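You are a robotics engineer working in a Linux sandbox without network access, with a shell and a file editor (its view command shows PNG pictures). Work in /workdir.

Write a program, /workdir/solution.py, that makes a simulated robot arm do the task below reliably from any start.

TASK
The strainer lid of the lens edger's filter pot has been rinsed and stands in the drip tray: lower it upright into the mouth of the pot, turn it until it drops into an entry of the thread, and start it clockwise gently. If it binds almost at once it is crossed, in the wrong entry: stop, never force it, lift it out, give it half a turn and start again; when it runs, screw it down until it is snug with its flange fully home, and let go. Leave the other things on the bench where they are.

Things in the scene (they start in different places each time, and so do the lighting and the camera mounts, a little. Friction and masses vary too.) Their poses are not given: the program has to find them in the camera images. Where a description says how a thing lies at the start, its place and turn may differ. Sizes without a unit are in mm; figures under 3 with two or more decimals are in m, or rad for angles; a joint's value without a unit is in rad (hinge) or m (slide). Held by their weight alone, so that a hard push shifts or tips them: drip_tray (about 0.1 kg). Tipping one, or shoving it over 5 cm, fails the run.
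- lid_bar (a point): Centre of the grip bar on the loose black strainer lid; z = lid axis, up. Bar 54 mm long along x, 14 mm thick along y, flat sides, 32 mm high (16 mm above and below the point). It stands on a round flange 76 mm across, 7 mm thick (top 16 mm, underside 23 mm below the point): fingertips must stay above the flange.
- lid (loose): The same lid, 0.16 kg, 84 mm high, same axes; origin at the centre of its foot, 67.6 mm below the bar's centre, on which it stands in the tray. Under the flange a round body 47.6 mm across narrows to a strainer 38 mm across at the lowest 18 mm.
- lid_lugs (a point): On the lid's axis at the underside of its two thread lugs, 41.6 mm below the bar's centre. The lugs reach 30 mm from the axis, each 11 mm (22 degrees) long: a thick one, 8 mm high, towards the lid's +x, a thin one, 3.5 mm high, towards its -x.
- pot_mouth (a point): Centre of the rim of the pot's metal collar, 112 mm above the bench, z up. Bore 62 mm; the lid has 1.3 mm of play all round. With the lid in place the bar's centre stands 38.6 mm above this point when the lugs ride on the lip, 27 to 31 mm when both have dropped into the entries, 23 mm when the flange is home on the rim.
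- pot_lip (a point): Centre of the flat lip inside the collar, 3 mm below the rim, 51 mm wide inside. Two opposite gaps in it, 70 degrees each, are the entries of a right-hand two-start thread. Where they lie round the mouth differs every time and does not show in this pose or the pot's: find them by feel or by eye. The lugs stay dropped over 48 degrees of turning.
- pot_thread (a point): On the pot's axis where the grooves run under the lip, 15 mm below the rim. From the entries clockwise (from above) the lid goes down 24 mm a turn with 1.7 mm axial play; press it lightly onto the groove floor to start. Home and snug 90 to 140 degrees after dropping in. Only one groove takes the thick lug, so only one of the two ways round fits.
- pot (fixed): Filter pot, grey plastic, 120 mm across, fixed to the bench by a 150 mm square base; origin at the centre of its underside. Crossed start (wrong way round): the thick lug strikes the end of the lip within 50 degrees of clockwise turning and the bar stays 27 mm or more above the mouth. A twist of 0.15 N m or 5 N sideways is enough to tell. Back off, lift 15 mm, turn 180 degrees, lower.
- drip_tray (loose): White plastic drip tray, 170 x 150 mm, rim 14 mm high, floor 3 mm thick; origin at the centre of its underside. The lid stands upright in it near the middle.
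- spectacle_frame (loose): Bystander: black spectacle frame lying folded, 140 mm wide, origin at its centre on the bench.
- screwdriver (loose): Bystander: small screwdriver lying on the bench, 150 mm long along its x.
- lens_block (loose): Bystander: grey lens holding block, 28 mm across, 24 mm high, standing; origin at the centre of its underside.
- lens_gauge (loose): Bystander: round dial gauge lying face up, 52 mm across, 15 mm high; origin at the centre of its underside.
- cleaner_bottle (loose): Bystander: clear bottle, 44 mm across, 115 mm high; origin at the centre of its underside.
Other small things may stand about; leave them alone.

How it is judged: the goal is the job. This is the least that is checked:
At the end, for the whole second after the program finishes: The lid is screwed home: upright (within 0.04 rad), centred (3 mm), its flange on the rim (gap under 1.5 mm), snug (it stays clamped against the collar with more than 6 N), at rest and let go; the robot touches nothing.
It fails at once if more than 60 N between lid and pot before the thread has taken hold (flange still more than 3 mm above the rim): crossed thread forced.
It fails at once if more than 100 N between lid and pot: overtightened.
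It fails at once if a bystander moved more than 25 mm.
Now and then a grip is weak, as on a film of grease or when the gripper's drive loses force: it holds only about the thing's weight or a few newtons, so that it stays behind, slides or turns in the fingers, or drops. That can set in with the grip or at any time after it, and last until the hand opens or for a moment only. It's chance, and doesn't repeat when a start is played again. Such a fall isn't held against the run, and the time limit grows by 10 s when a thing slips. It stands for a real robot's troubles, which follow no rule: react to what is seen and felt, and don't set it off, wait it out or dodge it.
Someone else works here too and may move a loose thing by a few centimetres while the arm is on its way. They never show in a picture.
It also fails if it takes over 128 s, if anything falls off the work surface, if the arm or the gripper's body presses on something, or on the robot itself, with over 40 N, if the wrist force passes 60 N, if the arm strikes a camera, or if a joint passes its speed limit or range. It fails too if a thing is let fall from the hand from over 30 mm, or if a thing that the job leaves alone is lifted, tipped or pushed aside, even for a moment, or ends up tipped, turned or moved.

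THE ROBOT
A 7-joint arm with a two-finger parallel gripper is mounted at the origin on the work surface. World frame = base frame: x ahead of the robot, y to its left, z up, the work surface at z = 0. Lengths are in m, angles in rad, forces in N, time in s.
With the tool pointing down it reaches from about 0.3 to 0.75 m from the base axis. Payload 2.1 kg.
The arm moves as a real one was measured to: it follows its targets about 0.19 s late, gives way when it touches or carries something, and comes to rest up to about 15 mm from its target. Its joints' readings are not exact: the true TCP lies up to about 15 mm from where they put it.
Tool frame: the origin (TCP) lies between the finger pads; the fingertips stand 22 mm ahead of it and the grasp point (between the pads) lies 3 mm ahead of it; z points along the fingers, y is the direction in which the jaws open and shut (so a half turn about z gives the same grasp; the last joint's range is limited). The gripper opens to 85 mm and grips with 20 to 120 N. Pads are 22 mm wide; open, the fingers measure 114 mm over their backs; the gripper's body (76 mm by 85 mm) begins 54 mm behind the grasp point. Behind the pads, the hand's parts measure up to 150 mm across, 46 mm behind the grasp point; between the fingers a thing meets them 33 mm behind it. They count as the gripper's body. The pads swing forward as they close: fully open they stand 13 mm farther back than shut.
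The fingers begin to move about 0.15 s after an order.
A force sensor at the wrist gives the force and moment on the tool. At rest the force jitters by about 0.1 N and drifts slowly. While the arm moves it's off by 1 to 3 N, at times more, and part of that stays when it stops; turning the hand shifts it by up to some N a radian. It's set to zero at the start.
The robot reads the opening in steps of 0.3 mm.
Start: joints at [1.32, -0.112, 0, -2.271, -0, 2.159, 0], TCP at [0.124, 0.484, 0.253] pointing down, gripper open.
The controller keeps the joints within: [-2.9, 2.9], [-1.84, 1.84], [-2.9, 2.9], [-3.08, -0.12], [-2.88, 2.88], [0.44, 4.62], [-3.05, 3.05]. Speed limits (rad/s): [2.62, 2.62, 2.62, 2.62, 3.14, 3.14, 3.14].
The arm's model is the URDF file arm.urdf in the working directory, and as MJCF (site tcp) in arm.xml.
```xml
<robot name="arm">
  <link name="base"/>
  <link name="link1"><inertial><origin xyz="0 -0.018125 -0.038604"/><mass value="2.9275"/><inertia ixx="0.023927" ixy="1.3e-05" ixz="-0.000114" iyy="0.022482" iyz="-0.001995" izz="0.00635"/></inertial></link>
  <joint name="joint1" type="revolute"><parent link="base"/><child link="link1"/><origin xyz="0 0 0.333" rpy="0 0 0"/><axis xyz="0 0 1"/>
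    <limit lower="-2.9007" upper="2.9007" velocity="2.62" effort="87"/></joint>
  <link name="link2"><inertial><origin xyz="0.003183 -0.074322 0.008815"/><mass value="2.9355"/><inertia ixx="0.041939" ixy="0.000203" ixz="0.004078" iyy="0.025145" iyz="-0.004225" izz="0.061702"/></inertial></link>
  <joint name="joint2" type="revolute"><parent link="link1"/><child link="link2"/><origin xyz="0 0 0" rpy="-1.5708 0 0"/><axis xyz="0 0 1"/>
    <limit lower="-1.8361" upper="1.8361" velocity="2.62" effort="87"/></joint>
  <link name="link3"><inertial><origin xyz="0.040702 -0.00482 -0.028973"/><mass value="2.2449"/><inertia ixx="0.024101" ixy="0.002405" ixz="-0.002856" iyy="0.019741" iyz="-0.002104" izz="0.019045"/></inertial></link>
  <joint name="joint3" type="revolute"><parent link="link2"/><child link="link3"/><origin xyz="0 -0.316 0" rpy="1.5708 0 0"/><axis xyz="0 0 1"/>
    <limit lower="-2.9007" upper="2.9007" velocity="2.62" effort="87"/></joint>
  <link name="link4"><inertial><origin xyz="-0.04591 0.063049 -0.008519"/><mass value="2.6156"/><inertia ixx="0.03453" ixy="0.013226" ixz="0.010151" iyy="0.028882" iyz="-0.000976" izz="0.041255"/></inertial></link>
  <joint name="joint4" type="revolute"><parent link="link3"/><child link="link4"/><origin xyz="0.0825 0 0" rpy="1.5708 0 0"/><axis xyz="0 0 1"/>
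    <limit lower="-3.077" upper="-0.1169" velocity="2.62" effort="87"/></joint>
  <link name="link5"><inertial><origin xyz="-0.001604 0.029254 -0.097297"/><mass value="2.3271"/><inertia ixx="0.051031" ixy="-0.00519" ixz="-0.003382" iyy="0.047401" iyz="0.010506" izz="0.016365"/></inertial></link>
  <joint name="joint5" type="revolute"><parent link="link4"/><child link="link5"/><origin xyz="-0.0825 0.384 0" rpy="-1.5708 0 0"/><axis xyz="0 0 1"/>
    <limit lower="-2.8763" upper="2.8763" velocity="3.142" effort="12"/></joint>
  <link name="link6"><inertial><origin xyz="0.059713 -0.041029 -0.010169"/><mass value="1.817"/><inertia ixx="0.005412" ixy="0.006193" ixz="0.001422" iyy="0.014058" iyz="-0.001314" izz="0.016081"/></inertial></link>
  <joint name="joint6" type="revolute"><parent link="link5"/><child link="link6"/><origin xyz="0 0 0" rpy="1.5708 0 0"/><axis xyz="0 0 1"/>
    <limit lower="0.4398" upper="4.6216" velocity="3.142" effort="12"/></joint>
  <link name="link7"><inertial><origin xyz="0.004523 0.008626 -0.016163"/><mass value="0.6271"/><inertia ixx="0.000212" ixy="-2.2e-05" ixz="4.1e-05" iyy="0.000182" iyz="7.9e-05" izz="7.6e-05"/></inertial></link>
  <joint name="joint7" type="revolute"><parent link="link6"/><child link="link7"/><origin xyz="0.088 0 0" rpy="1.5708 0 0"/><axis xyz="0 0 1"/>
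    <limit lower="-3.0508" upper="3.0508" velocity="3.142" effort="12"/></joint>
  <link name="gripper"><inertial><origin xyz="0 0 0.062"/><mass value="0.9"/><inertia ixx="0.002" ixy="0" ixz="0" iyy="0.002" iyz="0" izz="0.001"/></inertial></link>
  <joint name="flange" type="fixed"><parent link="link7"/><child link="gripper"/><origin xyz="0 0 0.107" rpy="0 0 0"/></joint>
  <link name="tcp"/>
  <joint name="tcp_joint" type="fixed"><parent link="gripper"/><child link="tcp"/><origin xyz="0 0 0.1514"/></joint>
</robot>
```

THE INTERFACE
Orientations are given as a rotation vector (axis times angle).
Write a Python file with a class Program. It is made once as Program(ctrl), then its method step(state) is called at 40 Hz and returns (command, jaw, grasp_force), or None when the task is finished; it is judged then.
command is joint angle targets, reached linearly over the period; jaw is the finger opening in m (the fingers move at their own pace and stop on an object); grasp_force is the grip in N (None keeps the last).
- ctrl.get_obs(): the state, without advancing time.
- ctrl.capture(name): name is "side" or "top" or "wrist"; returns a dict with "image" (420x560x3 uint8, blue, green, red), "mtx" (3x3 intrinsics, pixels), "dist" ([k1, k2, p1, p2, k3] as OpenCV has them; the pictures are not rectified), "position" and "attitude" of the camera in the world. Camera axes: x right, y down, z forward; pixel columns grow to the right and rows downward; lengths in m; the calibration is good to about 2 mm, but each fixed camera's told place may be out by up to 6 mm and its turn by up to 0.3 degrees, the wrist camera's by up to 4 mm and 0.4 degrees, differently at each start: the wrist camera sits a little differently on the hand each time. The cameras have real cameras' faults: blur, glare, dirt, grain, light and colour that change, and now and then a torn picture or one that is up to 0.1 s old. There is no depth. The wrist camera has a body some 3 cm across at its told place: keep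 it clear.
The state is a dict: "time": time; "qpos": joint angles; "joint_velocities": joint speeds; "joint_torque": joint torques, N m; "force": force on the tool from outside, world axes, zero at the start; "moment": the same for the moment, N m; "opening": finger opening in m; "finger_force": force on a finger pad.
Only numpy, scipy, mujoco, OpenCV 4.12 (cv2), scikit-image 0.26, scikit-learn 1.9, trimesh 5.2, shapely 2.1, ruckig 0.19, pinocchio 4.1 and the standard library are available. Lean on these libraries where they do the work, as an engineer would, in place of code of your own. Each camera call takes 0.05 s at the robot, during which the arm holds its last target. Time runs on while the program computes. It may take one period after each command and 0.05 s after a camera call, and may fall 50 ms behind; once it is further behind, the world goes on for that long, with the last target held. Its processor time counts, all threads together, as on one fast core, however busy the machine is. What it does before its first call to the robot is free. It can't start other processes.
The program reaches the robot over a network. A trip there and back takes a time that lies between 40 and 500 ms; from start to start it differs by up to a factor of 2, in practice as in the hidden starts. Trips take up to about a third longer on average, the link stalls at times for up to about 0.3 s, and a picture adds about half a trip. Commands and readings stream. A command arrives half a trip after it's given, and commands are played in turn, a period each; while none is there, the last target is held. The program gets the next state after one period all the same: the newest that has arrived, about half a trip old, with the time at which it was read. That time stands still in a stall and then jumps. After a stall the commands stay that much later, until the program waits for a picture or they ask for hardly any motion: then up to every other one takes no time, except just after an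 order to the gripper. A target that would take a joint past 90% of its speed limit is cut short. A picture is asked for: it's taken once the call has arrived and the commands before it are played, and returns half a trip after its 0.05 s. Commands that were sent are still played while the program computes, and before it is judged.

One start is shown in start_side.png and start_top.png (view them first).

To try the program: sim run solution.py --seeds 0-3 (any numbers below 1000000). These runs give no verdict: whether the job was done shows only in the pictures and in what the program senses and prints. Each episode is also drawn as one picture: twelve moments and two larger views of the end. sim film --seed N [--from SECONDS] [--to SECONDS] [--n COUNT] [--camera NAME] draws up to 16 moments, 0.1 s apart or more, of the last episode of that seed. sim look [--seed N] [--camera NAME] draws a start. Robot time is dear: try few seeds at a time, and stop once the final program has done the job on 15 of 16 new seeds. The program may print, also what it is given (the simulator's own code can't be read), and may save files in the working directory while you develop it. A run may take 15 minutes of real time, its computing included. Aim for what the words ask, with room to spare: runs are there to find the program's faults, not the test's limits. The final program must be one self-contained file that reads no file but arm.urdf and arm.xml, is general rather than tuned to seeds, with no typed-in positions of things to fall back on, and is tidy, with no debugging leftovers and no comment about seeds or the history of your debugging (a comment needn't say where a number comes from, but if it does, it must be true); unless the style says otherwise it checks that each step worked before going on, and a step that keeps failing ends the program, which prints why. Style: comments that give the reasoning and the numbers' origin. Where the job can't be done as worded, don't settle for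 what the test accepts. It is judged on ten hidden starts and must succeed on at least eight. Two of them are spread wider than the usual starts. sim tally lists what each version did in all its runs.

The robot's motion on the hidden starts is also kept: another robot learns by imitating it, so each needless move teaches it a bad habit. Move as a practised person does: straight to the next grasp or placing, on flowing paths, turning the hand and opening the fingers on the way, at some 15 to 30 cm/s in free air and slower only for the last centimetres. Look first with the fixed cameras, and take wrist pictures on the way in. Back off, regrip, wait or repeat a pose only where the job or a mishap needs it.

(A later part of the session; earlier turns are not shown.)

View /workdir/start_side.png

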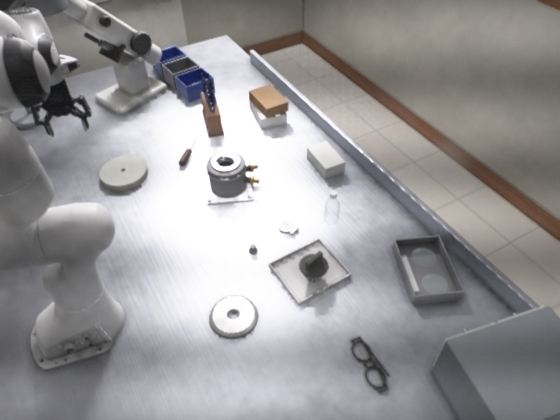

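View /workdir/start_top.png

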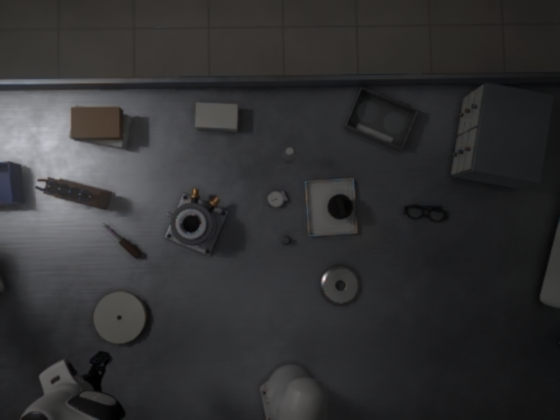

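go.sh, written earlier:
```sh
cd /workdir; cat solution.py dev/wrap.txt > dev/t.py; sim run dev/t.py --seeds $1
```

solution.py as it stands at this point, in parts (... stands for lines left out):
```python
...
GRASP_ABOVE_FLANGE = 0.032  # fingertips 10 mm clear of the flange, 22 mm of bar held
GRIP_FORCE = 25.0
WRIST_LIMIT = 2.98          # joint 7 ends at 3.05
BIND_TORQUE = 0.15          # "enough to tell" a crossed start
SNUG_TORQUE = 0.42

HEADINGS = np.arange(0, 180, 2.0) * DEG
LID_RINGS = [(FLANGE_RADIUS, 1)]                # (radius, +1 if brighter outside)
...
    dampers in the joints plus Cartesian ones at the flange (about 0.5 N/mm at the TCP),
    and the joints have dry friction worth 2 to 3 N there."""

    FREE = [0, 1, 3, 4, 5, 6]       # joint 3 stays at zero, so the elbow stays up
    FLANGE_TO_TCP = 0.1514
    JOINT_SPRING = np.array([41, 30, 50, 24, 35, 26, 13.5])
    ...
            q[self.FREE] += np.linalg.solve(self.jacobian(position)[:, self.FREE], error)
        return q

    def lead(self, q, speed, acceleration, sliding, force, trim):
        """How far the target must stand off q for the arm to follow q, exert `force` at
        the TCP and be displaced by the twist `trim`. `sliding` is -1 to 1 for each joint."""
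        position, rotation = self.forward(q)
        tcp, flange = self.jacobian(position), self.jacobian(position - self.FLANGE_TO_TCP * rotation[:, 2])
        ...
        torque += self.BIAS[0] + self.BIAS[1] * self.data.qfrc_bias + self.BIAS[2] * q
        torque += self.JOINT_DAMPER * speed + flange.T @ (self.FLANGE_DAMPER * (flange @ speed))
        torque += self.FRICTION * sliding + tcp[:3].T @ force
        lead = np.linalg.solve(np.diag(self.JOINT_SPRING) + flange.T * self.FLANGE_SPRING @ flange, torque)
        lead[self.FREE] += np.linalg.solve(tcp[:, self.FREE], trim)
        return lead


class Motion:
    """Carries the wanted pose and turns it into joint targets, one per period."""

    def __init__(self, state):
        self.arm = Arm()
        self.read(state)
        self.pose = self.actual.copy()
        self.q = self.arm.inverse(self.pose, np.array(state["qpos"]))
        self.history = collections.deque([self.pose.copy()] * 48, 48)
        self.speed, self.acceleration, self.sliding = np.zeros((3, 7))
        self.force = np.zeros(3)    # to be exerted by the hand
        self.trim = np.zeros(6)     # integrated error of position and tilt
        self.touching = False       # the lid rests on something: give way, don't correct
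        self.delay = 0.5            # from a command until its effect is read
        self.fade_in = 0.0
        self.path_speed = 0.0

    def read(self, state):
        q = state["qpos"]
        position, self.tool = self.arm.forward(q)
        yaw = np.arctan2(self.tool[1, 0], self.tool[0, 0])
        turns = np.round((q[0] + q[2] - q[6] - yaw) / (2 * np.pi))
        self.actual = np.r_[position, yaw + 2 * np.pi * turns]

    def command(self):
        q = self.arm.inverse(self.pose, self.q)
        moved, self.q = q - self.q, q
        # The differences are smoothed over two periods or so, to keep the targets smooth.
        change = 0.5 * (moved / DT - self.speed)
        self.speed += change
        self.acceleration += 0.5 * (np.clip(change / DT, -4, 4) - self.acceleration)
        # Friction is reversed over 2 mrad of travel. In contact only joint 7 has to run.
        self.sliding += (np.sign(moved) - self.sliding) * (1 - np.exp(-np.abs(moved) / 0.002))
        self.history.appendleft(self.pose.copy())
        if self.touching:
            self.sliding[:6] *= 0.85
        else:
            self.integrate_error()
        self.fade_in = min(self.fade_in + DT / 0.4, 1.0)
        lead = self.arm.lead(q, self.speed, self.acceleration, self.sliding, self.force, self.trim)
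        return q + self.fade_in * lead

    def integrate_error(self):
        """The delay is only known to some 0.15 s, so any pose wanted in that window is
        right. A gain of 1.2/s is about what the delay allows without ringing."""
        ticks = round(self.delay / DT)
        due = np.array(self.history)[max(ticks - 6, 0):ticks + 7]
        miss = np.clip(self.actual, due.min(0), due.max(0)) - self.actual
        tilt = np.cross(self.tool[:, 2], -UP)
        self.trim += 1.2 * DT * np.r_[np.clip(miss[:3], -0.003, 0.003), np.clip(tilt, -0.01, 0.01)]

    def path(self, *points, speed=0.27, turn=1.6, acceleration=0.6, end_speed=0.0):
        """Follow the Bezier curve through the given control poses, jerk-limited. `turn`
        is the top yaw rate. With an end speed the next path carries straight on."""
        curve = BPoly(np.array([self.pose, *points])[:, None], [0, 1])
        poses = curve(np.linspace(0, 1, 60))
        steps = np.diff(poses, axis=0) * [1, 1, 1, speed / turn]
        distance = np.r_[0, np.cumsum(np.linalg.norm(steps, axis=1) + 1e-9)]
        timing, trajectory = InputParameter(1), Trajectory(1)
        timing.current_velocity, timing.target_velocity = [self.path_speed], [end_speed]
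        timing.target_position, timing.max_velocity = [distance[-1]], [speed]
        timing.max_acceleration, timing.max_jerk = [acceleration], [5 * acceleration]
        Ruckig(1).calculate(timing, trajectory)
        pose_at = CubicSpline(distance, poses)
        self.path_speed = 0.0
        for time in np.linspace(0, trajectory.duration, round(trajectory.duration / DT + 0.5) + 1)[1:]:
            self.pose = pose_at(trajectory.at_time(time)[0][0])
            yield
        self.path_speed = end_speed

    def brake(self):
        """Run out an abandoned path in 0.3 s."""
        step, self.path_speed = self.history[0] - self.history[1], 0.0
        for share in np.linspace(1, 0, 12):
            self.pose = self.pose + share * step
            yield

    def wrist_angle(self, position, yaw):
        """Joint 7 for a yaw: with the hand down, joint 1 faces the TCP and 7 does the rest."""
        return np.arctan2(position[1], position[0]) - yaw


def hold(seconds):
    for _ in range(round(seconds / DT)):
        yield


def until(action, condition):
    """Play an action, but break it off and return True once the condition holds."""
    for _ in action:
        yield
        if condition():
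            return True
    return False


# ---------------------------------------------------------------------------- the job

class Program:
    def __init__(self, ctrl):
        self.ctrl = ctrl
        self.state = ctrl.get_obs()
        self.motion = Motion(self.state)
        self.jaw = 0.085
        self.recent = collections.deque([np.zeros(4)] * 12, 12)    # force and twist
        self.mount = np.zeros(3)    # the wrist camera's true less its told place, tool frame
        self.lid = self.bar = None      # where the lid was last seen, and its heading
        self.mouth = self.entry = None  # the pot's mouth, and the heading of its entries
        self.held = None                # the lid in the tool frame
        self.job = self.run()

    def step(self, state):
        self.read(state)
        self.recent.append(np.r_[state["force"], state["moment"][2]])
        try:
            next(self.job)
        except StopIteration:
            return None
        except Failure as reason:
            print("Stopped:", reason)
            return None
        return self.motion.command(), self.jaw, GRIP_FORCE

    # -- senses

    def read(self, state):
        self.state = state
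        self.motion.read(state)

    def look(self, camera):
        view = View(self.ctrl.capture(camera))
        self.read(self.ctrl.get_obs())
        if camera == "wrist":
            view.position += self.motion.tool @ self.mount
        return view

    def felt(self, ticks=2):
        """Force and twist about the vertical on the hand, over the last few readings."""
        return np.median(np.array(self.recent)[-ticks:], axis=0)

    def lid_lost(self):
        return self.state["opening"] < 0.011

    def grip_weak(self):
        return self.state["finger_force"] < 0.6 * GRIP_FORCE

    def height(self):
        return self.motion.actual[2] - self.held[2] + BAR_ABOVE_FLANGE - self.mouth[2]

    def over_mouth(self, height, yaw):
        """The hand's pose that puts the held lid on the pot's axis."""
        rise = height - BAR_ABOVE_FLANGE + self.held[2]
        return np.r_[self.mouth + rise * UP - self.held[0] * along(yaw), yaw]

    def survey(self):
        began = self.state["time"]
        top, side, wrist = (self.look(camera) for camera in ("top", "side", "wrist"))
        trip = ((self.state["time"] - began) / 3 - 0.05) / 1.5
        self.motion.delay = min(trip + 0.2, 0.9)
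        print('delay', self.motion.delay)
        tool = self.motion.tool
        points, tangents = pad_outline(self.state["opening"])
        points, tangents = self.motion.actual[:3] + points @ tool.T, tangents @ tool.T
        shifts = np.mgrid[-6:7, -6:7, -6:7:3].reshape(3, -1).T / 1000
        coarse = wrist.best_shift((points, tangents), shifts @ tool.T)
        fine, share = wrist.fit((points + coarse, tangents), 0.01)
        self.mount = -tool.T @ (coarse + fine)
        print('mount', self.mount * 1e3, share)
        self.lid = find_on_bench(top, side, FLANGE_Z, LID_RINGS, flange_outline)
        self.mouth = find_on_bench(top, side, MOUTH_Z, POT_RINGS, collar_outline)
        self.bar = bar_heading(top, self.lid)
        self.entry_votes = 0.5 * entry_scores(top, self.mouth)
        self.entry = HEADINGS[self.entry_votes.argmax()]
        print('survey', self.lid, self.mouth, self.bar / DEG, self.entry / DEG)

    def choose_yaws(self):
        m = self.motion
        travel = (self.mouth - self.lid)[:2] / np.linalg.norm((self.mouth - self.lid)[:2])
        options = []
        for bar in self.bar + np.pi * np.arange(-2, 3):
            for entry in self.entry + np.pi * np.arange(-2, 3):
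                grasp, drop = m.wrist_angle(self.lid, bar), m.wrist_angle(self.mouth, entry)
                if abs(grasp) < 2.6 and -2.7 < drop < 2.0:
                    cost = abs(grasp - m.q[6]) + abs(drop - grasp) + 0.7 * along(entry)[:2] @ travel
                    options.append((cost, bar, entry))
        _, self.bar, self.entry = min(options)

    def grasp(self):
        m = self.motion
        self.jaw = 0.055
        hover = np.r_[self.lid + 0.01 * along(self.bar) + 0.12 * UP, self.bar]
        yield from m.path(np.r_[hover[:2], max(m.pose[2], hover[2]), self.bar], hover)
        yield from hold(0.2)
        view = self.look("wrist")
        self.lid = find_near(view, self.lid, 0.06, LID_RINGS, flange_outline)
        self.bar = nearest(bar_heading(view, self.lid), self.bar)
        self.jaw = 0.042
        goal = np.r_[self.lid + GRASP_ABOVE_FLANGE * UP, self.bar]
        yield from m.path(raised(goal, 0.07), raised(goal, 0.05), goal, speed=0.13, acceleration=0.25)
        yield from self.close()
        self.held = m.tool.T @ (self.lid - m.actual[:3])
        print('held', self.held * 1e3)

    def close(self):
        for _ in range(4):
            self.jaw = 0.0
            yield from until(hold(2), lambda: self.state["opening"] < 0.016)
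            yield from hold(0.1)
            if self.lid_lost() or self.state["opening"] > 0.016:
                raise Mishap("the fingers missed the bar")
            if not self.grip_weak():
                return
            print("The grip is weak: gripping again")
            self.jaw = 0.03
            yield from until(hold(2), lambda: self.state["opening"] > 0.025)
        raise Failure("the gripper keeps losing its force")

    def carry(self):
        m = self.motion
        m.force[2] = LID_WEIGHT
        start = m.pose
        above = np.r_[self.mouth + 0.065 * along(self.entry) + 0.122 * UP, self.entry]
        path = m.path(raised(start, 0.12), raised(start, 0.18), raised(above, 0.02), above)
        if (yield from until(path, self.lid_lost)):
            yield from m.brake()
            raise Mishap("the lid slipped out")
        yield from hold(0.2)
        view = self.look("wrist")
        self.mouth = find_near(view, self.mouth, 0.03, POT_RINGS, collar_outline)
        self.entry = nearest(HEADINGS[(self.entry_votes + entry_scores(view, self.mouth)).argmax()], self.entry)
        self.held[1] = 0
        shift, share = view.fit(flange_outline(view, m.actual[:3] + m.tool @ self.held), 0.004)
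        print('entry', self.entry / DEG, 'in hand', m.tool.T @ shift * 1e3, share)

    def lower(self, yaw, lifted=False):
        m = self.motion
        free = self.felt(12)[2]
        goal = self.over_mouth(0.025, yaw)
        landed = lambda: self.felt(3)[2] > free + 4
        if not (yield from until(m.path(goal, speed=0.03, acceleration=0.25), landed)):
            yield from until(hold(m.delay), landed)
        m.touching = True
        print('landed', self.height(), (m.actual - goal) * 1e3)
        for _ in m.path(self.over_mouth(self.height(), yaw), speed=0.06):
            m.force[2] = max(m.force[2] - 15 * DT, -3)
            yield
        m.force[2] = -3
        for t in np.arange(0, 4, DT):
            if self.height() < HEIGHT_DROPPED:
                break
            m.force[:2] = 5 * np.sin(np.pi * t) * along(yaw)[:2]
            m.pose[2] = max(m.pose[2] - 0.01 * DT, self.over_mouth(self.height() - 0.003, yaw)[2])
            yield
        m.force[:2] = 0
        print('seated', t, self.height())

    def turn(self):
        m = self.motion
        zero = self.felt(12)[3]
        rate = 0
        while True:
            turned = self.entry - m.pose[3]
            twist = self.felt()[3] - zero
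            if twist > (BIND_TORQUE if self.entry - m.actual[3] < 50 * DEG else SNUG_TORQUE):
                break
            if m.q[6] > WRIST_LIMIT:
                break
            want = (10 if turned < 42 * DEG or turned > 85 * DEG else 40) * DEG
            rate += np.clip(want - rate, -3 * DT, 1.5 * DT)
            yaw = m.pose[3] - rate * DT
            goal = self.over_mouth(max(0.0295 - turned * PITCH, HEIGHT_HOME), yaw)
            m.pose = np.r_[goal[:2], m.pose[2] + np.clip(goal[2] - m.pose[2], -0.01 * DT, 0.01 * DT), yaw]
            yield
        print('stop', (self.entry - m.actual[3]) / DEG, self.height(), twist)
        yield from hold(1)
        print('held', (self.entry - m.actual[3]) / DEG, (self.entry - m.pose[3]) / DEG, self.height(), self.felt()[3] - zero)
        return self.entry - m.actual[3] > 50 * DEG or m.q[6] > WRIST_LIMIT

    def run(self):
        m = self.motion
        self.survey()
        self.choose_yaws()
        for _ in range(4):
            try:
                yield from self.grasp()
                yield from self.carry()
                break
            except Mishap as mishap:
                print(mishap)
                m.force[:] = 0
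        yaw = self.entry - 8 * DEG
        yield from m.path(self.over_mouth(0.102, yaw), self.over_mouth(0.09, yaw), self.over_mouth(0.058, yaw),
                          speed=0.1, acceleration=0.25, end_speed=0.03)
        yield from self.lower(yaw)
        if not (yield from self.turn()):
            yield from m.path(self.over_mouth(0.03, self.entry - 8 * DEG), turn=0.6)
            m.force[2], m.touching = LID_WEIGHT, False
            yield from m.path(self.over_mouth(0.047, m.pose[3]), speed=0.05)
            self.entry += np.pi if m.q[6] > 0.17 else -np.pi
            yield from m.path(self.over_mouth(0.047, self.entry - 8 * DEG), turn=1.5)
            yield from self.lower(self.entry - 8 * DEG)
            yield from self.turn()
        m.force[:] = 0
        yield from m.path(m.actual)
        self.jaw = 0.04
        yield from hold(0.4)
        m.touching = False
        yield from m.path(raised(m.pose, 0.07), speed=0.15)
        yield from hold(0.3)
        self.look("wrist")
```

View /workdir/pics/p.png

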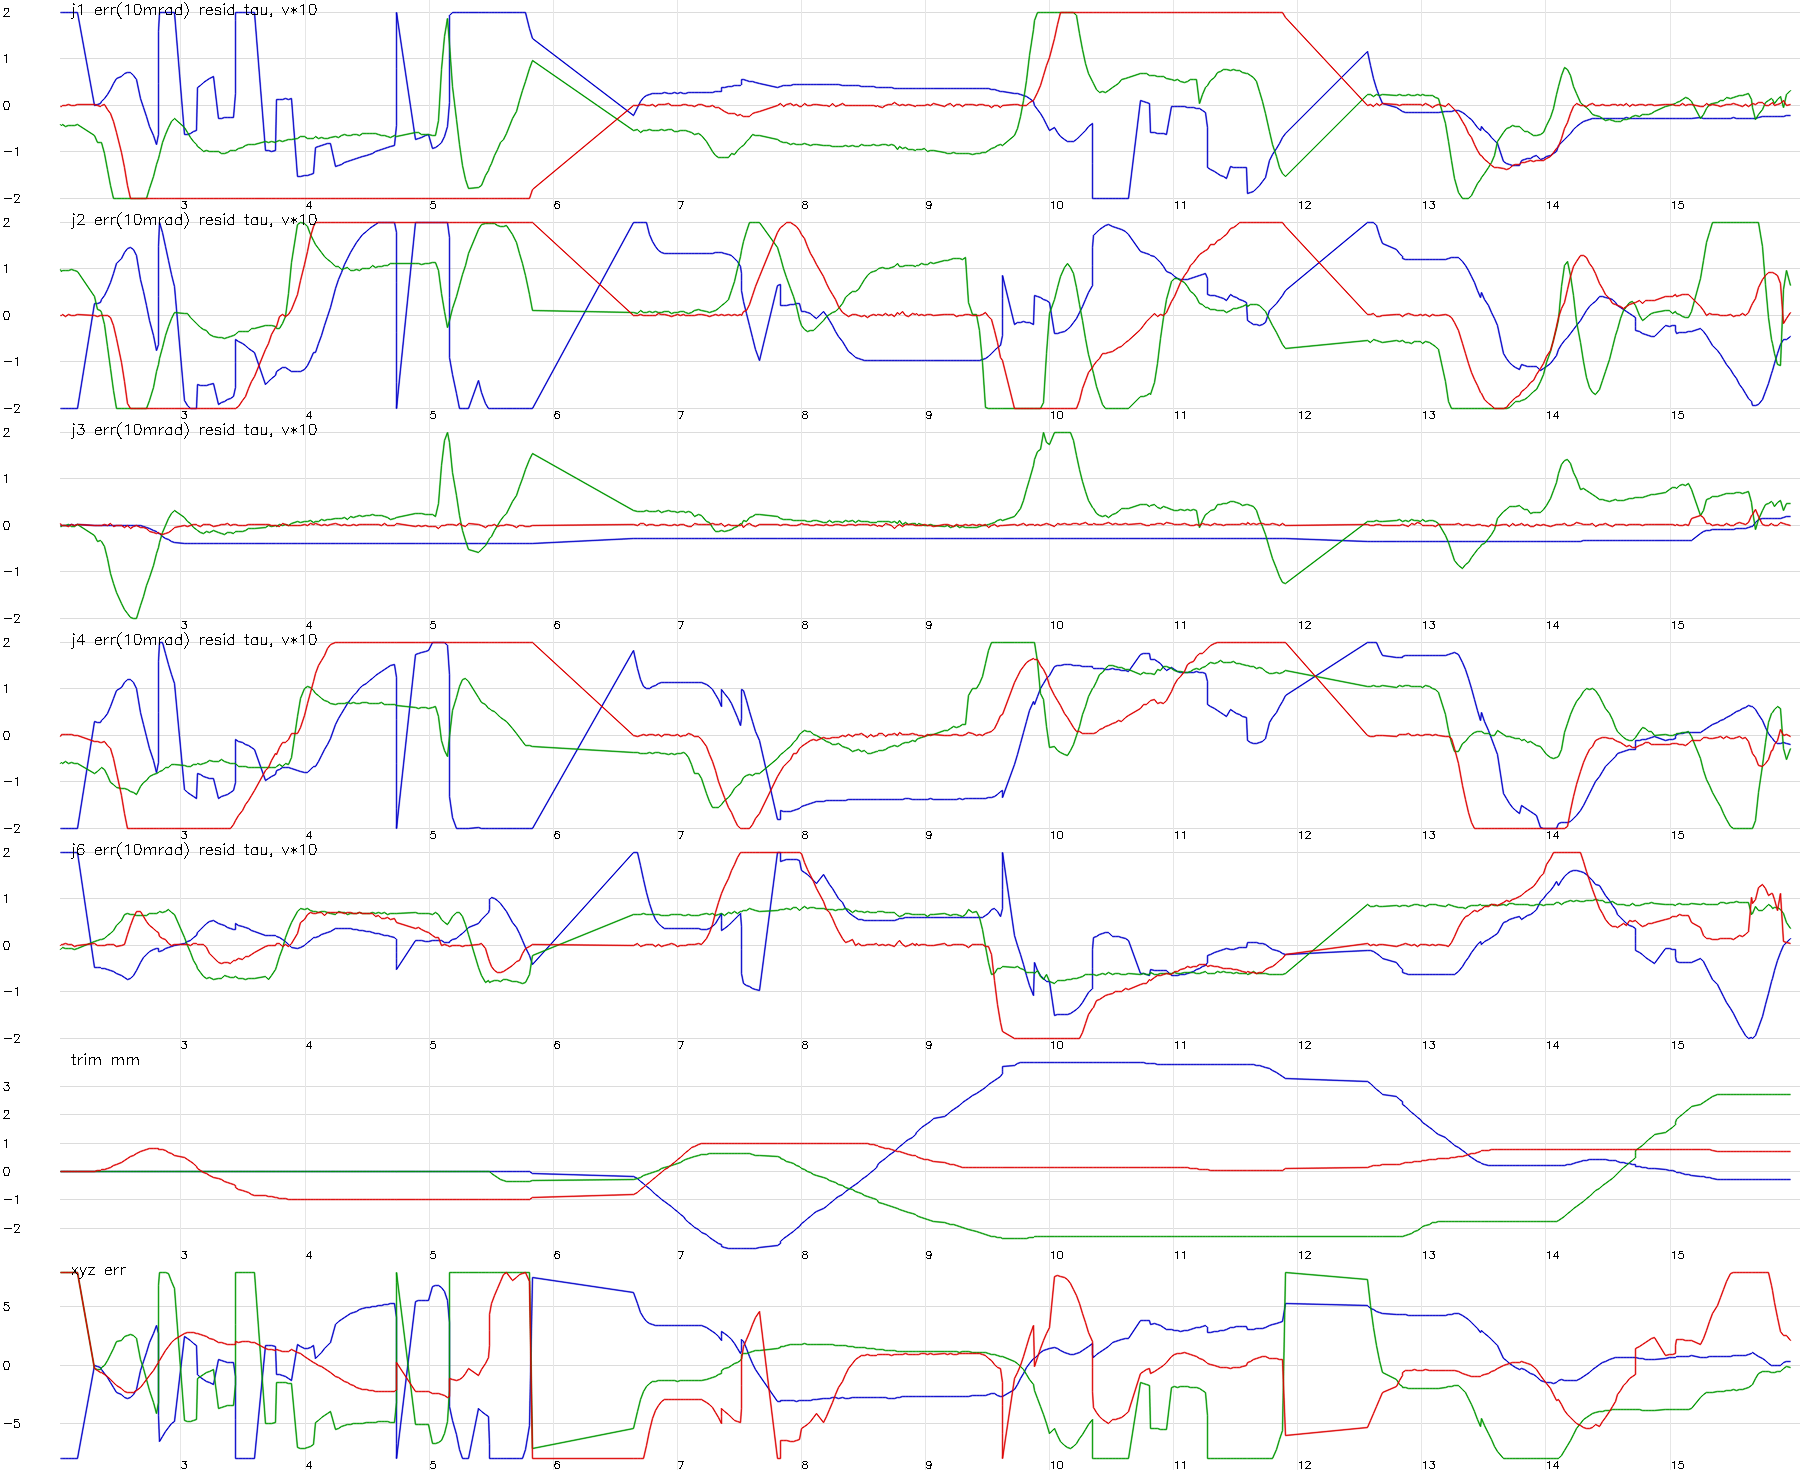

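```bash
cd /workdir; python - <<'E'
s=open('solution.py').read()
s=s.replace('''    def lead(self, q, speed, acceleration, sliding, force, trim):
        """How far the target must stand off q for the arm to follow q, exert `force` at
        the TCP and be displaced by the twist `trim`. `sliding` is -1 to 1 for each joint."""''','''    def lead(self, q, speed, acceleration, sliding, force):
        """How far the target must stand off q for the arm to follow q and exert `force`
        at the TCP. `sliding` says which way each joint is to run, from -1 to 1."""''')
s=s.replace('''        lead = np.linalg.solve(np.diag(self.JOINT_SPRING) + flange.T * self.FLANGE_SPRING @ flange, torque)
        lead[self.FREE] += np.linalg.solve(tcp[:, self.FREE], trim)
        return lead
''','''        return np.linalg.solve(np.diag(self.JOINT_SPRING) + flange.T * self.FLANGE_SPRING @ flange, torque)
''')
s=s.replace("FREE = [0, 1, 3, 4, 5, 6]       # joint 3 stays at zero, so the elbow stays up","FREE = [0, 1, 3, 4, 5, 6]       # joint 3 stays near zero, so the elbow stays up")
a=s.index("class Motion:"); 
s=s[:a]+'''class Motion:
    """Carries the wanted pose and turns it into joint targets, one per period."""

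    def __init__(self, state):
        self.arm = Arm()
        self.read(state)
        self.pose = self.actual.copy()
        self.last_poses = collections.deque([self.pose.copy()] * 2, 2)
        self.q = self.arm.inverse(self.pose, self.measured_q)
        self.history = collections.deque([self.q] * 48, 48)
        self.speed, self.acceleration, self.sliding = np.zeros((3, 7))
        self.force = np.zeros(3)    # to be exerted by the hand
        self.touching = False       # the lid rests in the pot: give way, don't correct
        self.delay = 0.5            # from a command until its effect is read
        self.fade_in = 0.0
        self.path_speed = 0.0

    def read(self, state):
        q = self.measured_q = np.array(state["qpos"])
        position, self.tool = self.arm.forward(q)
        yaw = np.arctan2(self.tool[1, 0], self.tool[0, 0])
        turns = np.round((q[0] + q[2] - q[6] - yaw) / (2 * np.pi))
        self.actual = np.r_[position, yaw + 2 * np.pi * turns]

    def command(self):
        # Joint 3 sticks a few mrad from zero; the others make up for where it is.
        q = self.q.copy()
        q[2] += 0.1 * (np.clip(self.measured_q[2], -0.02, 0.02) - q[2])
        q = self.arm.inverse(self.pose, q)
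        moved, self.q = q - self.q, q
        self.history.appendleft(q)
        self.last_poses.append(self.pose.copy())
        # The differences are smoothed over two periods or so, to keep the targets smooth.
        change = 0.5 * (moved / DT - self.speed)
        self.speed += change
        self.acceleration += 0.5 * (np.clip(change / DT, -4, 4) - self.acceleration)
        # Friction is taken to reverse over 2 mrad. A joint that should be standing still
        # gets its friction's worth towards where it belongs, which cannot overshoot.
        still = np.ptp(np.array(self.history)[:round(self.delay / DT) + 2], axis=0) < 0.004
        drive = moved + 8 * DT * (q - self.measured_q) * still * (not self.touching)
        self.sliding += (np.sign(drive) - self.sliding) * (1 - np.exp(-np.abs(drive) / 0.002))
        if self.touching:
            self.sliding[:6] *= 0.7
        self.fade_in = min(self.fade_in + DT / 0.4, 1.0)
        return q + self.fade_in * self.arm.lead(q, self.speed, self.acceleration, self.sliding, self.force)

    def path(self, *points, speed=0.27, turn=1.6, acceleration=0.6, end_speed=0.0):
        """Follow the Bezier curve with the given control poses, jerk-limited. `turn` is
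        the top yaw rate. With an end speed the next path carries straight on."""
        curve = BPoly(np.array([self.pose, *points])[:, None], [0, 1])
        poses = curve(np.linspace(0, 1, 60))
        steps = np.diff(poses, axis=0) * [1, 1, 1, speed / turn]
        distance = np.r_[0, np.cumsum(np.linalg.norm(steps, axis=1) + 1e-9)]
        timing, trajectory = InputParameter(1), Trajectory(1)
        timing.current_velocity, timing.target_velocity = [self.path_speed], [end_speed]
        timing.target_position, timing.max_velocity = [distance[-1]], [speed]
        timing.max_acceleration, timing.max_jerk = [acceleration], [5 * acceleration]
        Ruckig(1).calculate(timing, trajectory)
        pose_at = CubicSpline(distance, poses)
        self.path_speed = 0.0
        for time in np.linspace(0, trajectory.duration, int(trajectory.duration / DT) + 2)[1:]:
            self.pose = pose_at(trajectory.at_time(time)[0][0])
            yield
        self.path_speed = end_speed

    def brake(self):
        """Run out an abandoned path in 0.3 s."""
        step, self.path_speed = self.last_poses[1] - self.last_poses[0], 0.0
        for share in np.linspace(1, 0, 12):
            self.pose = self.pose + share * step
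            yield


def wrist_angle(position, yaw):
    """Joint 7 for a yaw: with the hand down, joint 1 faces the TCP and 7 does the rest."""
    return np.arctan2(position[1], position[0]) - yaw


def hold(seconds):
    for _ in range(round(seconds / DT)):
        yield


def until(action, condition):
    """Play an action, but break it off and return True once the condition holds."""
    for _ in action:
        yield
        if condition():
            return True
    return False


# ---------------------------------------------------------------------------- the job

class Program:
    def __init__(self, ctrl):
        self.ctrl = ctrl
        self.state = ctrl.get_obs()
        self.motion = Motion(self.state)
        self.lookout = self.motion.pose.copy()  # from here the arm hides nothing from the cameras
        self.jaw = 0.085
        self.recent = collections.deque([np.zeros(3)] * 12, 12)
        self.mount = np.zeros(3)        # the wrist camera's true less its told place, tool frame
        self.lid = self.bar = None      # where the lid was last seen, and its heading
        self.mouth = None
        self.entry = None               # yaw that puts the lugs in the middle of the entries
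        self.entry_votes = None
        self.held = None                # the lid in the tool frame
        self.twist_zero = 0.0
        self.job = self.run()

    def step(self, state):
        self.read(state)
        self.recent.append([state["force"][2], state["moment"][2], state["finger_force"]])
        try:
            next(self.job)
        except StopIteration:
            return None
        except Failure as reason:
            print("Stopped:", reason)
            return None
        return self.motion.command(), self.jaw, GRIP_FORCE

    def run(self):
        self.survey()
        self.choose_yaws()
        for _ in range(6):
            try:
                yield from self.grasp()
                if self.lid[2] < MOUTH_Z - 0.02:
                    yield from self.carry()
                    yield from self.insert()
                yield from self.screw_home()
            except Mishap as mishap:
                print("Starting again:", mishap)
                yield from self.withdraw()
            else:
                yield from self.withdraw()
                print("The lid is screwed home.")
                return
        raise Failure("the lid could not be kept in hand")

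    # -- senses

    def read(self, state):
        self.state = state
        self.motion.read(state)

    def look(self, camera):
        view = View(self.ctrl.capture(camera))
        self.read(self.ctrl.get_obs())
        if camera == "wrist":
            view.position += self.motion.tool @ self.mount
        return view

    def look_for(self, guess, reach, rings, outline):
        """Find a thing from the wrist; a bad picture is taken again. Returns view and place."""
        for _ in range(3):
            view = self.look("wrist")
            place = find_near(view, guess, reach, rings, outline)
            if place is not None:
                break
        return view, place

    def lift_force(self, readings=3):
        return np.median(np.array(self.recent)[-readings:, 0])

    def twist(self, readings=2):
        """The lid's resistance to turning clockwise."""
        return np.median(np.array(self.recent)[-readings:, 1]) - self.twist_zero

    def lid_lost(self):
        return self.state["opening"] < 0.011     # the bar is 14 mm thick

    def grip_weak(self, readings=6):
        return np.array(self.recent)[-readings:, 2].max() < 0.6 * GRIP_FORCE

    def check_in_hand(self):
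        if self.lid_lost():
            raise Mishap("the lid slipped out of the fingers")

    def height(self):
        return self.motion.actual[2] - self.held[2] + BAR_ABOVE_FLANGE - self.mouth[2]

    def turned(self):
        return self.entry - self.motion.actual[3]

    def over_mouth(self, height, yaw):
        """The hand's pose that puts the held lid on the pot's axis."""
        rise = height - BAR_ABOVE_FLANGE + self.held[2]
        return np.r_[self.mouth + rise * UP - self.held[0] * along(yaw), yaw]

    # -- looking round

    def survey(self):
        began = self.state["time"]
        top, side, wrist = (self.look(camera) for camera in ("top", "side", "wrist"))
        # A picture takes one and a half trips and 0.05 s; the arm adds 0.19 s to a trip.
        trip = ((self.state["time"] - began) / 3 - 0.05) / 1.5
        self.motion.delay = min(trip + 0.19, 0.9)
        print('delay', self.motion.delay)
        self.calibrate_wrist(wrist)
        for _ in range(4):
            self.lid = find_on_bench(top, side, FLANGE_Z, LID_RINGS, flange_outline)
            self.mouth = find_on_bench(top, side, MOUTH_Z, POT_RINGS, collar_outline)
            if self.lid is not None and self.mouth is not None:
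                break
            top, side = self.look("top"), self.look("side")
        else:
            raise Failure("the fixed cameras do not show both the lid and the pot")
        self.bar = bar_heading(top, self.lid)
        self.entry_votes = 0.5 * entry_scores(top, self.mouth)
        self.entry = HEADINGS[self.entry_votes.argmax()]
        print('survey', self.lid, self.mouth, self.bar / DEG, self.entry / DEG)

    def calibrate_wrist(self, view):
        """The camera's told place is out by more than the lid's play. The pads are where
        the lid will be, so their shift in the picture is the correction that matters."""
        tool = self.motion.tool
        points, tangents = pad_outline(self.state["opening"])
        points, tangents = self.motion.actual[:3] + points @ tool.T, tangents @ tool.T
        shifts = np.mgrid[-6:7, -6:7, -6:7:3].reshape(3, -1).T / 1000 @ tool.T
        for _ in range(3):
            coarse = view.best_shift((points, tangents), shifts)
            fine, share = view.fit((points + coarse, tangents), 0.01)
            print('mount', -tool.T @ (coarse + fine) * 1e3, share)
            if share > 0.7 and np.linalg.norm(coarse + fine) < 0.009:
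                self.mount = -tool.T @ (coarse + fine)
                return
            view = self.look("wrist")
        print("The pads are not clear in the picture: using the wrist camera's told place.")

    def choose_yaws(self):
        """Of the half turns that give the same grasp and the same start, take those that
        need least turning and leave joint 7 room to try the thread. It is better if the
        camera leads on the way to the pot, as the look at the mouth is then no detour."""
        travel = (self.mouth - self.lid)[:2] / np.linalg.norm((self.mouth - self.lid)[:2])
        options = []
        for bar in self.bar + np.pi * np.arange(-3, 4):
            for entry in self.entry + np.pi * np.arange(-3, 4):
                grasp, start = wrist_angle(self.lid, bar), wrist_angle(self.mouth, entry)
                if abs(grasp) < 2.6 and -2.7 < start < 2.0:
                    turning = abs(grasp - self.motion.q[6]) + abs(start - grasp)
                    options.append((turning + 0.7 * along(entry)[:2] @ travel, bar, entry))
        _, self.bar, self.entry = min(options)

    def search_bench(self):
        """The lid is not where it was: clear the view and ask the fixed cameras."""
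        yield from self.motion.path(raised(self.motion.pose, 0.12), self.lookout)
        yield from hold(SETTLE)
        for _ in range(3):
            top, side = self.look("top"), self.look("side")
            for z in (FLANGE_Z, MOUTH_Z + 0.015):
                lid = find_on_bench(top, side, z, LID_RINGS, flange_outline)
                if lid is not None:
                    self.lid, self.bar = lid, bar_heading(top, lid)
                    return self.choose_yaws()
        raise Failure("the lid is nowhere to be seen standing upright")

    def measure_hold(self, view):
        """Find the lid in the hand: the fingers centre it across the bar, but it may have
        slid down or along it."""
        tool, tcp = self.motion.tool, self.motion.actual[:3]
        expected = tcp + tool @ (self.held * [1, 0, 1])
        shifts = np.mgrid[-8:9, 0:1, -6:22].reshape(3, -1).T / 1000 @ tool.T
        points, tangents = flange_outline(view, expected)
        # The fingers hide the side away from the camera.
        clear = (points - expected) @ tool[:, 0] < 0.012
        coarse = view.best_shift((points[clear], tangents[clear]), shifts)
        fine, share = view.fit((points[clear] + coarse, tangents[clear]), 0.003)
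        print('in hand', self.held * 1e3, tool.T @ (coarse + fine) * 1e3, share)
        if share > 0.4:
            self.held = tool.T @ (expected + coarse + fine - tcp)

    # -- fetching the lid

    def grasp(self):
        motion = self.motion
        for _ in range(3):
            # A little to one side, so that the fingers do not hide the flange.
            self.jaw = 0.055
            hover = np.r_[self.lid + 0.012 * along(self.bar) + 0.12 * UP, self.bar]
            yield from motion.path(np.r_[hover[:2], max(motion.pose[2], hover[2]), self.bar], hover)
            yield from hold(SETTLE)
            view, lid = self.look_for(self.lid, 0.07, LID_RINGS, flange_outline)
            if lid is not None:
                break
            yield from self.search_bench()
        else:
            raise Failure("the wrist camera does not find the lid")
        self.lid, self.bar = lid, nearest(bar_heading(view, lid), self.bar)
        if abs(wrist_angle(lid, self.bar)) > WRIST_LIMIT:
            self.bar += np.pi * np.sign(wrist_angle(lid, self.bar))
        self.jaw = 0.042
        goal = np.r_[lid + GRASP_ABOVE_FLANGE * UP, self.bar]
        free = self.lift_force(12)
        descent = motion.path(raised(goal, 0.07), raised(goal, 0.05), goal, speed=0.13, acceleration=0.25)
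        if (yield from until(descent, lambda: self.lift_force() > free + 5)):
            raise Mishap("the fingers met something on the way down")
        yield from self.close()

    def close(self):
        for _ in range(4):
            self.jaw = 0.0
            yield from until(hold(2), lambda: self.state["opening"] < 0.015)
            yield from hold(0.1)
            if self.lid_lost() or self.state["opening"] > 0.015:
                raise Mishap("the fingers did not close on the bar")
            if not self.grip_weak(2):
                self.held = self.motion.tool.T @ (self.lid - self.motion.actual[:3])
                return
            print("The grip is weak: gripping again.")
            self.jaw = 0.03
            yield from until(hold(2), lambda: self.state["opening"] > 0.02)
        raise Failure("the gripper keeps losing its force")

    def carry(self):
        """In one arc, with the lid's foot over 140 mm up between tray and pot (the bottle
        is 115 mm high), to where the lid does not hide the mouth from the wrist camera."""
        motion = self.motion
        motion.force[2] = LID_WEIGHT
        start = motion.pose
        beside = np.r_[self.mouth + 0.065 * along(self.entry) + 0.122 * UP, self.entry]

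        def trouble():
            over_tray = np.linalg.norm((motion.pose - start)[:2]) < 0.05
            return self.lid_lost() or (over_tray and self.grip_weak())

        if (yield from until(motion.path(raised(start, 0.12), raised(start, 0.18), raised(beside, 0.02), beside),
                             trouble)):
            yield from motion.brake()
            if not self.lid_lost():
                yield from self.put_back(start)
            raise Mishap("the grip gave way")
        yield from until(hold(SETTLE), self.lid_lost)
        self.check_in_hand()
        view, mouth = self.look_for(self.mouth, 0.03, POT_RINGS, collar_outline)
        self.check_in_hand()
        if mouth is None:
            raise Failure("the wrist camera does not find the pot's mouth")
        self.mouth = mouth
        self.entry = nearest(HEADINGS[(self.entry_votes + entry_scores(view, mouth)).argmax()], self.entry)
        print('entry', self.entry / DEG, HEADINGS[entry_scores(view, mouth).argmax()] / DEG)
        self.measure_hold(view)

    def put_back(self, start):
        """Stand a weakly held lid down again; it may hang lower in the fingers by now."""
        free = self.lift_force(12)
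        descent = self.motion.path(np.r_[start[:2], self.motion.pose[2], start[3]], start, speed=0.08)
        if not (yield from until(descent, lambda: self.lid_lost() or self.lift_force() > free + 4)):
            yield from hold(0.2)

    def let_go(self, opening):
        """First take the load off the soft arm, or it would spring as the fingers open."""
        motion = self.motion
        motion.force[:], motion.path_speed = 0, 0.0
        if motion.touching:
            yield from motion.path(motion.actual, speed=0.1)
        self.jaw = opening
        if not (yield from until(hold(2), lambda: self.state["opening"] > 0.018)):
            raise Failure("the gripper does not open")
        motion.touching = False

    def withdraw(self):
        """Let go and rise clear of the bar. A lid that got away over the mouth is in the pot."""
        motion = self.motion
        if np.linalg.norm(motion.pose[:2] - self.mouth[:2]) < 0.02:
            self.lid, self.bar = self.mouth + 0.015 * UP, motion.pose[3]
        yield from self.let_go(0.045)
        yield from motion.path(raised(motion.pose, max(self.lid[2] + 0.1 - motion.pose[2], 0.001)), speed=0.18)

    # -- in the pot

    def drop_yaw(self):
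        """Halfway from the entries' middle to their clockwise end, if joint 7 can get there."""
        facing = wrist_angle(self.mouth, 0)
        return np.clip(self.entry - ENTRY_HALF / 2, facing - WRIST_LIMIT, facing + WRIST_LIMIT)

    def insert(self):
        """Sweep onto the axis while the foot (68 mm below the bar) is clear of the rim."""
        yaw = self.drop_yaw()
        sweep = self.motion.path(self.over_mouth(0.104, yaw), self.over_mouth(0.095, yaw),
                                 self.over_mouth(0.085, yaw), self.over_mouth(0.06, yaw),
                                 speed=0.1, acceleration=0.25, end_speed=LOWERING_SPEED)
        yield from self.lower(yaw, sweep)

    def lower(self, yaw, approach):
        """Come down until the lugs have dropped into the entries or rest on something."""
        motion = self.motion
        free = self.lift_force(12)

        def landed():
            self.check_in_hand()
            return self.lift_force() > free + 5 or self.height() < HEIGHT_DROPPED

        def descent():
            yield from approach
            yield from motion.path(self.over_mouth(0.028, yaw), speed=LOWERING_SPEED, acceleration=0.25)
            yield from hold(motion.delay + 0.2)

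        self.twist_zero += self.twist(12)
        yield from until(descent(), landed)
        print('landed', self.height(), (motion.actual - motion.pose) * 1e3)

    def press(self, yaw):
        """Keep the lid on the axis and lean on it. The target trails 3 mm below wherever
        the hand is; with the lid's weight that makes about 5 N, twice the arm's friction."""
        motion = self.motion
        motion.touching = True
        motion.force[2] = max(motion.force[2] - 15 * DT, -1.5)
        error = self.over_mouth(self.height() - 0.003, yaw) - motion.pose
        motion.pose = np.r_[motion.pose[:3] + np.clip(0.15 * error[:3], -0.02 * DT, 0.02 * DT), yaw]
        self.check_in_hand()

    def seat(self):
        """Get the lugs down into the entries if they have not dropped by themselves."""
        motion = self.motion
        yaw = motion.pose[3]
        # A lug catches on the rim if the lid is 1 mm off along the bar: rock it that way.
        for time in np.arange(0, 3, DT):
            if self.height() < HEIGHT_DROPPED:
                break
            self.press(yaw)
            motion.force[:2] = 5 * np.sin(2 * np.pi * max(time - 0.3, 0) / 1.8) * along(yaw)[:2]
            yield
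        motion.force[:2] = 0
        print('rocked', time, self.height())
        if self.height() < HEIGHT_DROPPED:
            return
        # A lid that has slid down in the fingers seems higher than it is.
        self.measure_hold(self.look("wrist"))
        if self.height() < HEIGHT_DROPPED:
            return
        if self.height() > HEIGHT_INSIDE:
            yield from self.realign()
        else:
            yield from self.feel_for_entries()

    def realign(self):
        """The lid has not gone in: take it out and look at the mouth again."""
        motion = self.motion
        motion.touching, motion.force[2] = False, LID_WEIGHT
        yaw = motion.pose[3]
        beside = np.r_[self.mouth + 0.065 * along(yaw) + 0.122 * UP, yaw]
        yield from motion.path(self.over_mouth(0.1, yaw), self.over_mouth(0.11, yaw), beside, speed=0.15)
        yield from self.find_mouth()
        yield from self.insert()

    def feel_for_entries(self):
        """Turn the lid on the lip until it drops; half a turn must bring an entry."""
        motion = self.motion
        rate = 0.0
        for _ in hold(8):
            if self.height() < HEIGHT_DROPPED:
                # It takes some 8 degrees from the entry's start until the drop is felt.
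                self.entry = motion.actual[3] - ENTRY_HALF + 8 * DEG
                return
            if self.twist() > BIND_TORQUE:
                return
            if motion.q[6] > WRIST_LIMIT - 0.02:
                yield from self.regrip(half_turn=True)
                rate = 0.0
            rate = min(rate + 1.5 * DT, 25 * DEG)
            self.press(motion.pose[3] - rate * DT)
            yield

    def regrip(self, half_turn=False):
        """Open and take the bar afresh, at the right depth. Opened wide, the hand can go
        half a turn back round the 54 mm bar without rising."""
        motion = self.motion
        yield from self.let_go(0.075 if half_turn else 0.035)
        self.lid = np.r_[self.mouth[:2], motion.actual[2] - self.held[2]]
        goal = np.r_[self.lid + GRASP_ABOVE_FLANGE * UP, motion.pose[3] + np.pi * half_turn]
        self.entry += np.pi * half_turn
        yield from motion.path(goal, speed=0.1, turn=2.0, acceleration=0.25)
        yield from self.close()

    def turn(self):
        """Turn clockwise until the lid resists. Returns whether that is the snug stop.

        The stops are stiff (measured: 0.19 N m for each degree of target at a crossed
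        start, 0.085 at home) and are felt half a second late. So the target may only lead
        the measured yaw by an angle that would be harmless if the lid had just stopped:
        3 degrees where a crossed lid binds (24 degrees from the entries' middle), 7 where
        the flange comes home (at about 115), more between, and less as the twist grows."""
        motion = self.motion
        rate, waited = 0.0, 0.0
        while waited < 25:
            starting = self.turned() < 40 * DEG
            if self.twist() > (BIND_TORQUE if starting else SNUG_TORQUE):
                print('stop', self.turned() / DEG, self.height(), self.twist())
                return self.turned() > 85 * DEG
            if self.turned() > 150 * DEG:
                raise Mishap("the lid turns without coming home")
            lag = motion.actual[3] - motion.pose[3]
            travel_left = WRIST_LIMIT - motion.q[6]
            out_of_turn = travel_left < 0.5 * DEG and lag < 2 * DEG
            if out_of_turn or self.grip_weak() or self.held[2] > GRASP_ABOVE_FLANGE + 0.008:
                yield from self.regrip(half_turn=out_of_turn)
                rate = 0.0
                continue
            lead = np.interp((self.entry - motion.pose[3]) / DEG, [33, 50, 85, 104], [3, 22, 22, 7]) * DEG
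            room = lead * (1 - self.twist() / (0.55 if starting else 0.72)) - lag
            wanted = min(0.85 * lead / motion.delay, room / 0.12, travel_left / 0.15)
            rate = max(min(wanted, rate + 1.5 * DT), 0)
            self.press(motion.pose[3] - rate * DT)
            waited += DT
            yield
        raise Failure("the lid neither runs nor binds")

    def other_way_round(self):
        """Back off, lift the lid out and lower it half a turn further on. The lift is more
        than the depth of the grip: a lid that stays behind is not twisted by the fast turn."""
        motion = self.motion
        yaw = motion.pose[3] + np.clip(self.turned() - 14 * DEG, 5 * DEG, 70 * DEG)
        yield from motion.path(np.r_[motion.pose[:3], yaw], speed=0.1, turn=0.8)
        motion.touching, motion.force[2] = False, LID_WEIGHT
        yield from motion.path(self.over_mouth(0.058, yaw), speed=0.09, acceleration=0.4)
        self.check_in_hand()
        # Anticlockwise if joint 7 reaches the entry that way: it leaves room for screwing.
        self.entry += np.pi if wrist_angle(self.mouth, self.entry + np.pi) > -WRIST_LIMIT - 17 * DEG else -np.pi
        yaw = self.drop_yaw()
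        yield from self.lower(yaw, motion.path(self.over_mouth(0.058, yaw), speed=0.1, turn=1.8, acceleration=0.2))

    def screw_home(self):
        for _ in range(5):
            if self.height() > HEIGHT_DROPPED:
                yield from self.seat()
                if self.height() > HEIGHT_DROPPED:
                    continue
            self.entry = nearest(self.entry, self.motion.actual[3] + 55 * DEG)
            if (yield from self.turn()):
                return
            print("Crossed: trying the other way round.")
            yield from self.other_way_round()
        raise Failure("the lid does not take the thread")
'''
s=s.replace('''        yield from until(hold(SETTLE), self.lid_lost)
        self.check_in_hand()
        view, mouth''','''        yield from self.find_mouth()

    def find_mouth(self):
        """One picture gives the mouth, its entries and the lid's seat in the fingers."""
        yield from until(hold(SETTLE), self.lid_lost)
        self.check_in_hand()
        view, mouth''')
s=s.replace('''BIND_TORQUE = 0.15          # "enough to tell" a crossed start
SNUG_TORQUE = 0.42
''','''BIND_TORQUE = 0.22
SNUG_TORQUE = 0.48
LOWERING_SPEED = 0.03
SETTLE = 0.35               # before a picture: the arm is 0.19 s late, the picture up to 0.1 s old
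''')
open('solution.py','w').write(s)
E
sed -i 's/self.motion.trim.copy()/self.motion.sliding.copy()/' dev/wrap.txt; sh dev/go.sh 2-5
```

```text
seed 2: ran (51.53 s, 0.22 s of it while the program computed)
  peaks (forces smoothed over 0.04 s; joint_speed as a share of its limit): {'wrist_N': 6.78, 'joint_speed': 0.66}
  printed:
    /workdir/data/r_1799216685471653709.pkl
    delay 0.5140666666666667
    mount [-2.8216  0.7933 -1.1473] 0.975
    bench 1.4263282 1.0
    bench 1.3225021 1.0
    survey [ 0.5836 -0.182   0.0546] [0.5988 0.1568 0.112 ] 156.0 72.0
    near 0.8812525 0.8 [ 0.     -0.007   0.0038]
    near 0.606653 0.9444444444444444 [ 0.0018 -0.0039  0.0053]
    entry 72.0 72.0
    in hand [ 0.1766  0.3986 31.8995] [-1.5013  0.0275 -1.5081] 0.6363636363636364
    landed 0.03445936018525805 [-0.2238 -0.6283  6.4594 -1.8124]
    stop 26.589947419759945 0.027770352913656288 0.22395147992308523
    Crossed: trying the other way round.
    landed 0.0403040128200762 [-1.3678  0.0853 12.2789 -2.9299]
    rocked 0.30000000000000004 0.03456952909852476
    stop 138.59025970654554 0.0231736588702173 0.4809823264969993
    The lid is screwed home.
seed 3: ran (36.72 s, 0.2 s of it while the program computed)
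  peaks (forces smoothed over 0.04 s; joint_speed as a share of its limit): {'wrist_N': 5.99, 'joint_speed': 0.66}
  printed:
    /workdir/data/r_1799216685465437493.pkl
    delay 0.3751777777777778
    mount [0.5861 0.3966 1.2595] 0.975
    bench 1.3130398 0.8888888888888888
    bench 1.296664 1.0
    survey [0.4875 0.179  0.0546] [ 0.5396 -0.2667  0.112 ] 144.0 68.0
    near 0.7703277 0.6555555555555556 [0.0088 0.0043 0.0008]
    near 0.72776306 0.9888888888888889 [ 0.006  -0.0033  0.0048]
    entry 72.0 72.0
    in hand [-0.3861  0.3181 31.4055] [ 0.731   0.5539 -4.3226] 0.5818181818181818
    landed 0.03441439553748399 [-0.819   0.2048  6.4144 -1.4716]
    stop 27.63253552083112 0.028417610261194715 0.22846015466049416
    Crossed: trying the other way round.
    landed 0.03479970191430365 [-1.2214  0.7707  6.7966 -2.1516]
    stop 117.39326522451974 0.02406524792565684 0.4942799907918405
    The lid is screwed home.
seed 4: ran (33.19 s, 0.12 s of it while the program computed)
  peaks (forces smoothed over 0.04 s; joint_speed as a share of its limit): {'wrist_N': 2.77, 'joint_speed': 0.66}
  printed:
    /workdir/data/r_1799216685486806260.pkl
    delay 0.5011111111111112
    mount [ 0.949   0.417  -3.6412] 0.9375
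    bench 1.3588283 1.0
    bench 1.2926565 1.0
    survey [ 0.5149 -0.1179  0.0546] [0.6812 0.2078 0.112 ] 108.0 116.00000000000001
    near 0.8762279 0.8444444444444444 [ 0.0133 -0.0066  0.0034]
    near 0.7433238 0.9777777777777777 [ 0.0142 -0.0015  0.0048]
    entry -65.99999999999999 114.0
    in hand [-0.0356 -0.4266 31.3837] [ 0.1624  0.1658 -0.7265] 0.4727272727272727
    landed 0.034664438646681145 [-1.0759 -0.1457  6.6644 -1.4175]
    stop 115.38415075061364 0.02451450649954165 0.4837991484229178
    The lid is screwed home.
seed 5: ran (26.05 s, 0.17 s of it while the program computed)
  peaks (forces smoothed over 0.04 s; joint_speed as a share of its limit): {'wrist_N': 6.56, 'joint_speed': 0.27}
  printed:
    /workdir/data/r_1799216685430843986.pkl
    delay 0.46777777777777774
    mount [ 3.1409  1.2093 -2.2336] 0.9875
    bench 1.3763386 1.0
    bench 1.3218222 1.0
    survey [0.4422 0.3371 0.0546] [ 0.5671 -0.2477  0.112 ] 154.0 12.0
    near 0.88908976 0.8333333333333334 [0.009  0.0015 0.0026]
    near 0.7082115 0.9666666666666667 [ 0.0079 -0.009   0.0049]
    entry 12.0 12.0
    in hand [-0.303  -0.6395 31.4438] [-2.2827 -0.5729 -2.7296] 0.5636363636363636
    landed 0.03450761814983046 [-0.4828 -0.2071  6.5076 -1.941 ]
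    stop 116.34168080318207 0.02370912963825901 0.48721838991875893
    The lid is screwed home.
seed 2 drawn, picture: /workdir/pics/film_24_2.png
seed 3 drawn, picture: /workdir/pics/film_24_3.png
seed 4 drawn, picture: /workdir/pics/film_24_4.png
seed 5 drawn, picture: /workdir/pics/film_24_5.png
4 run
```

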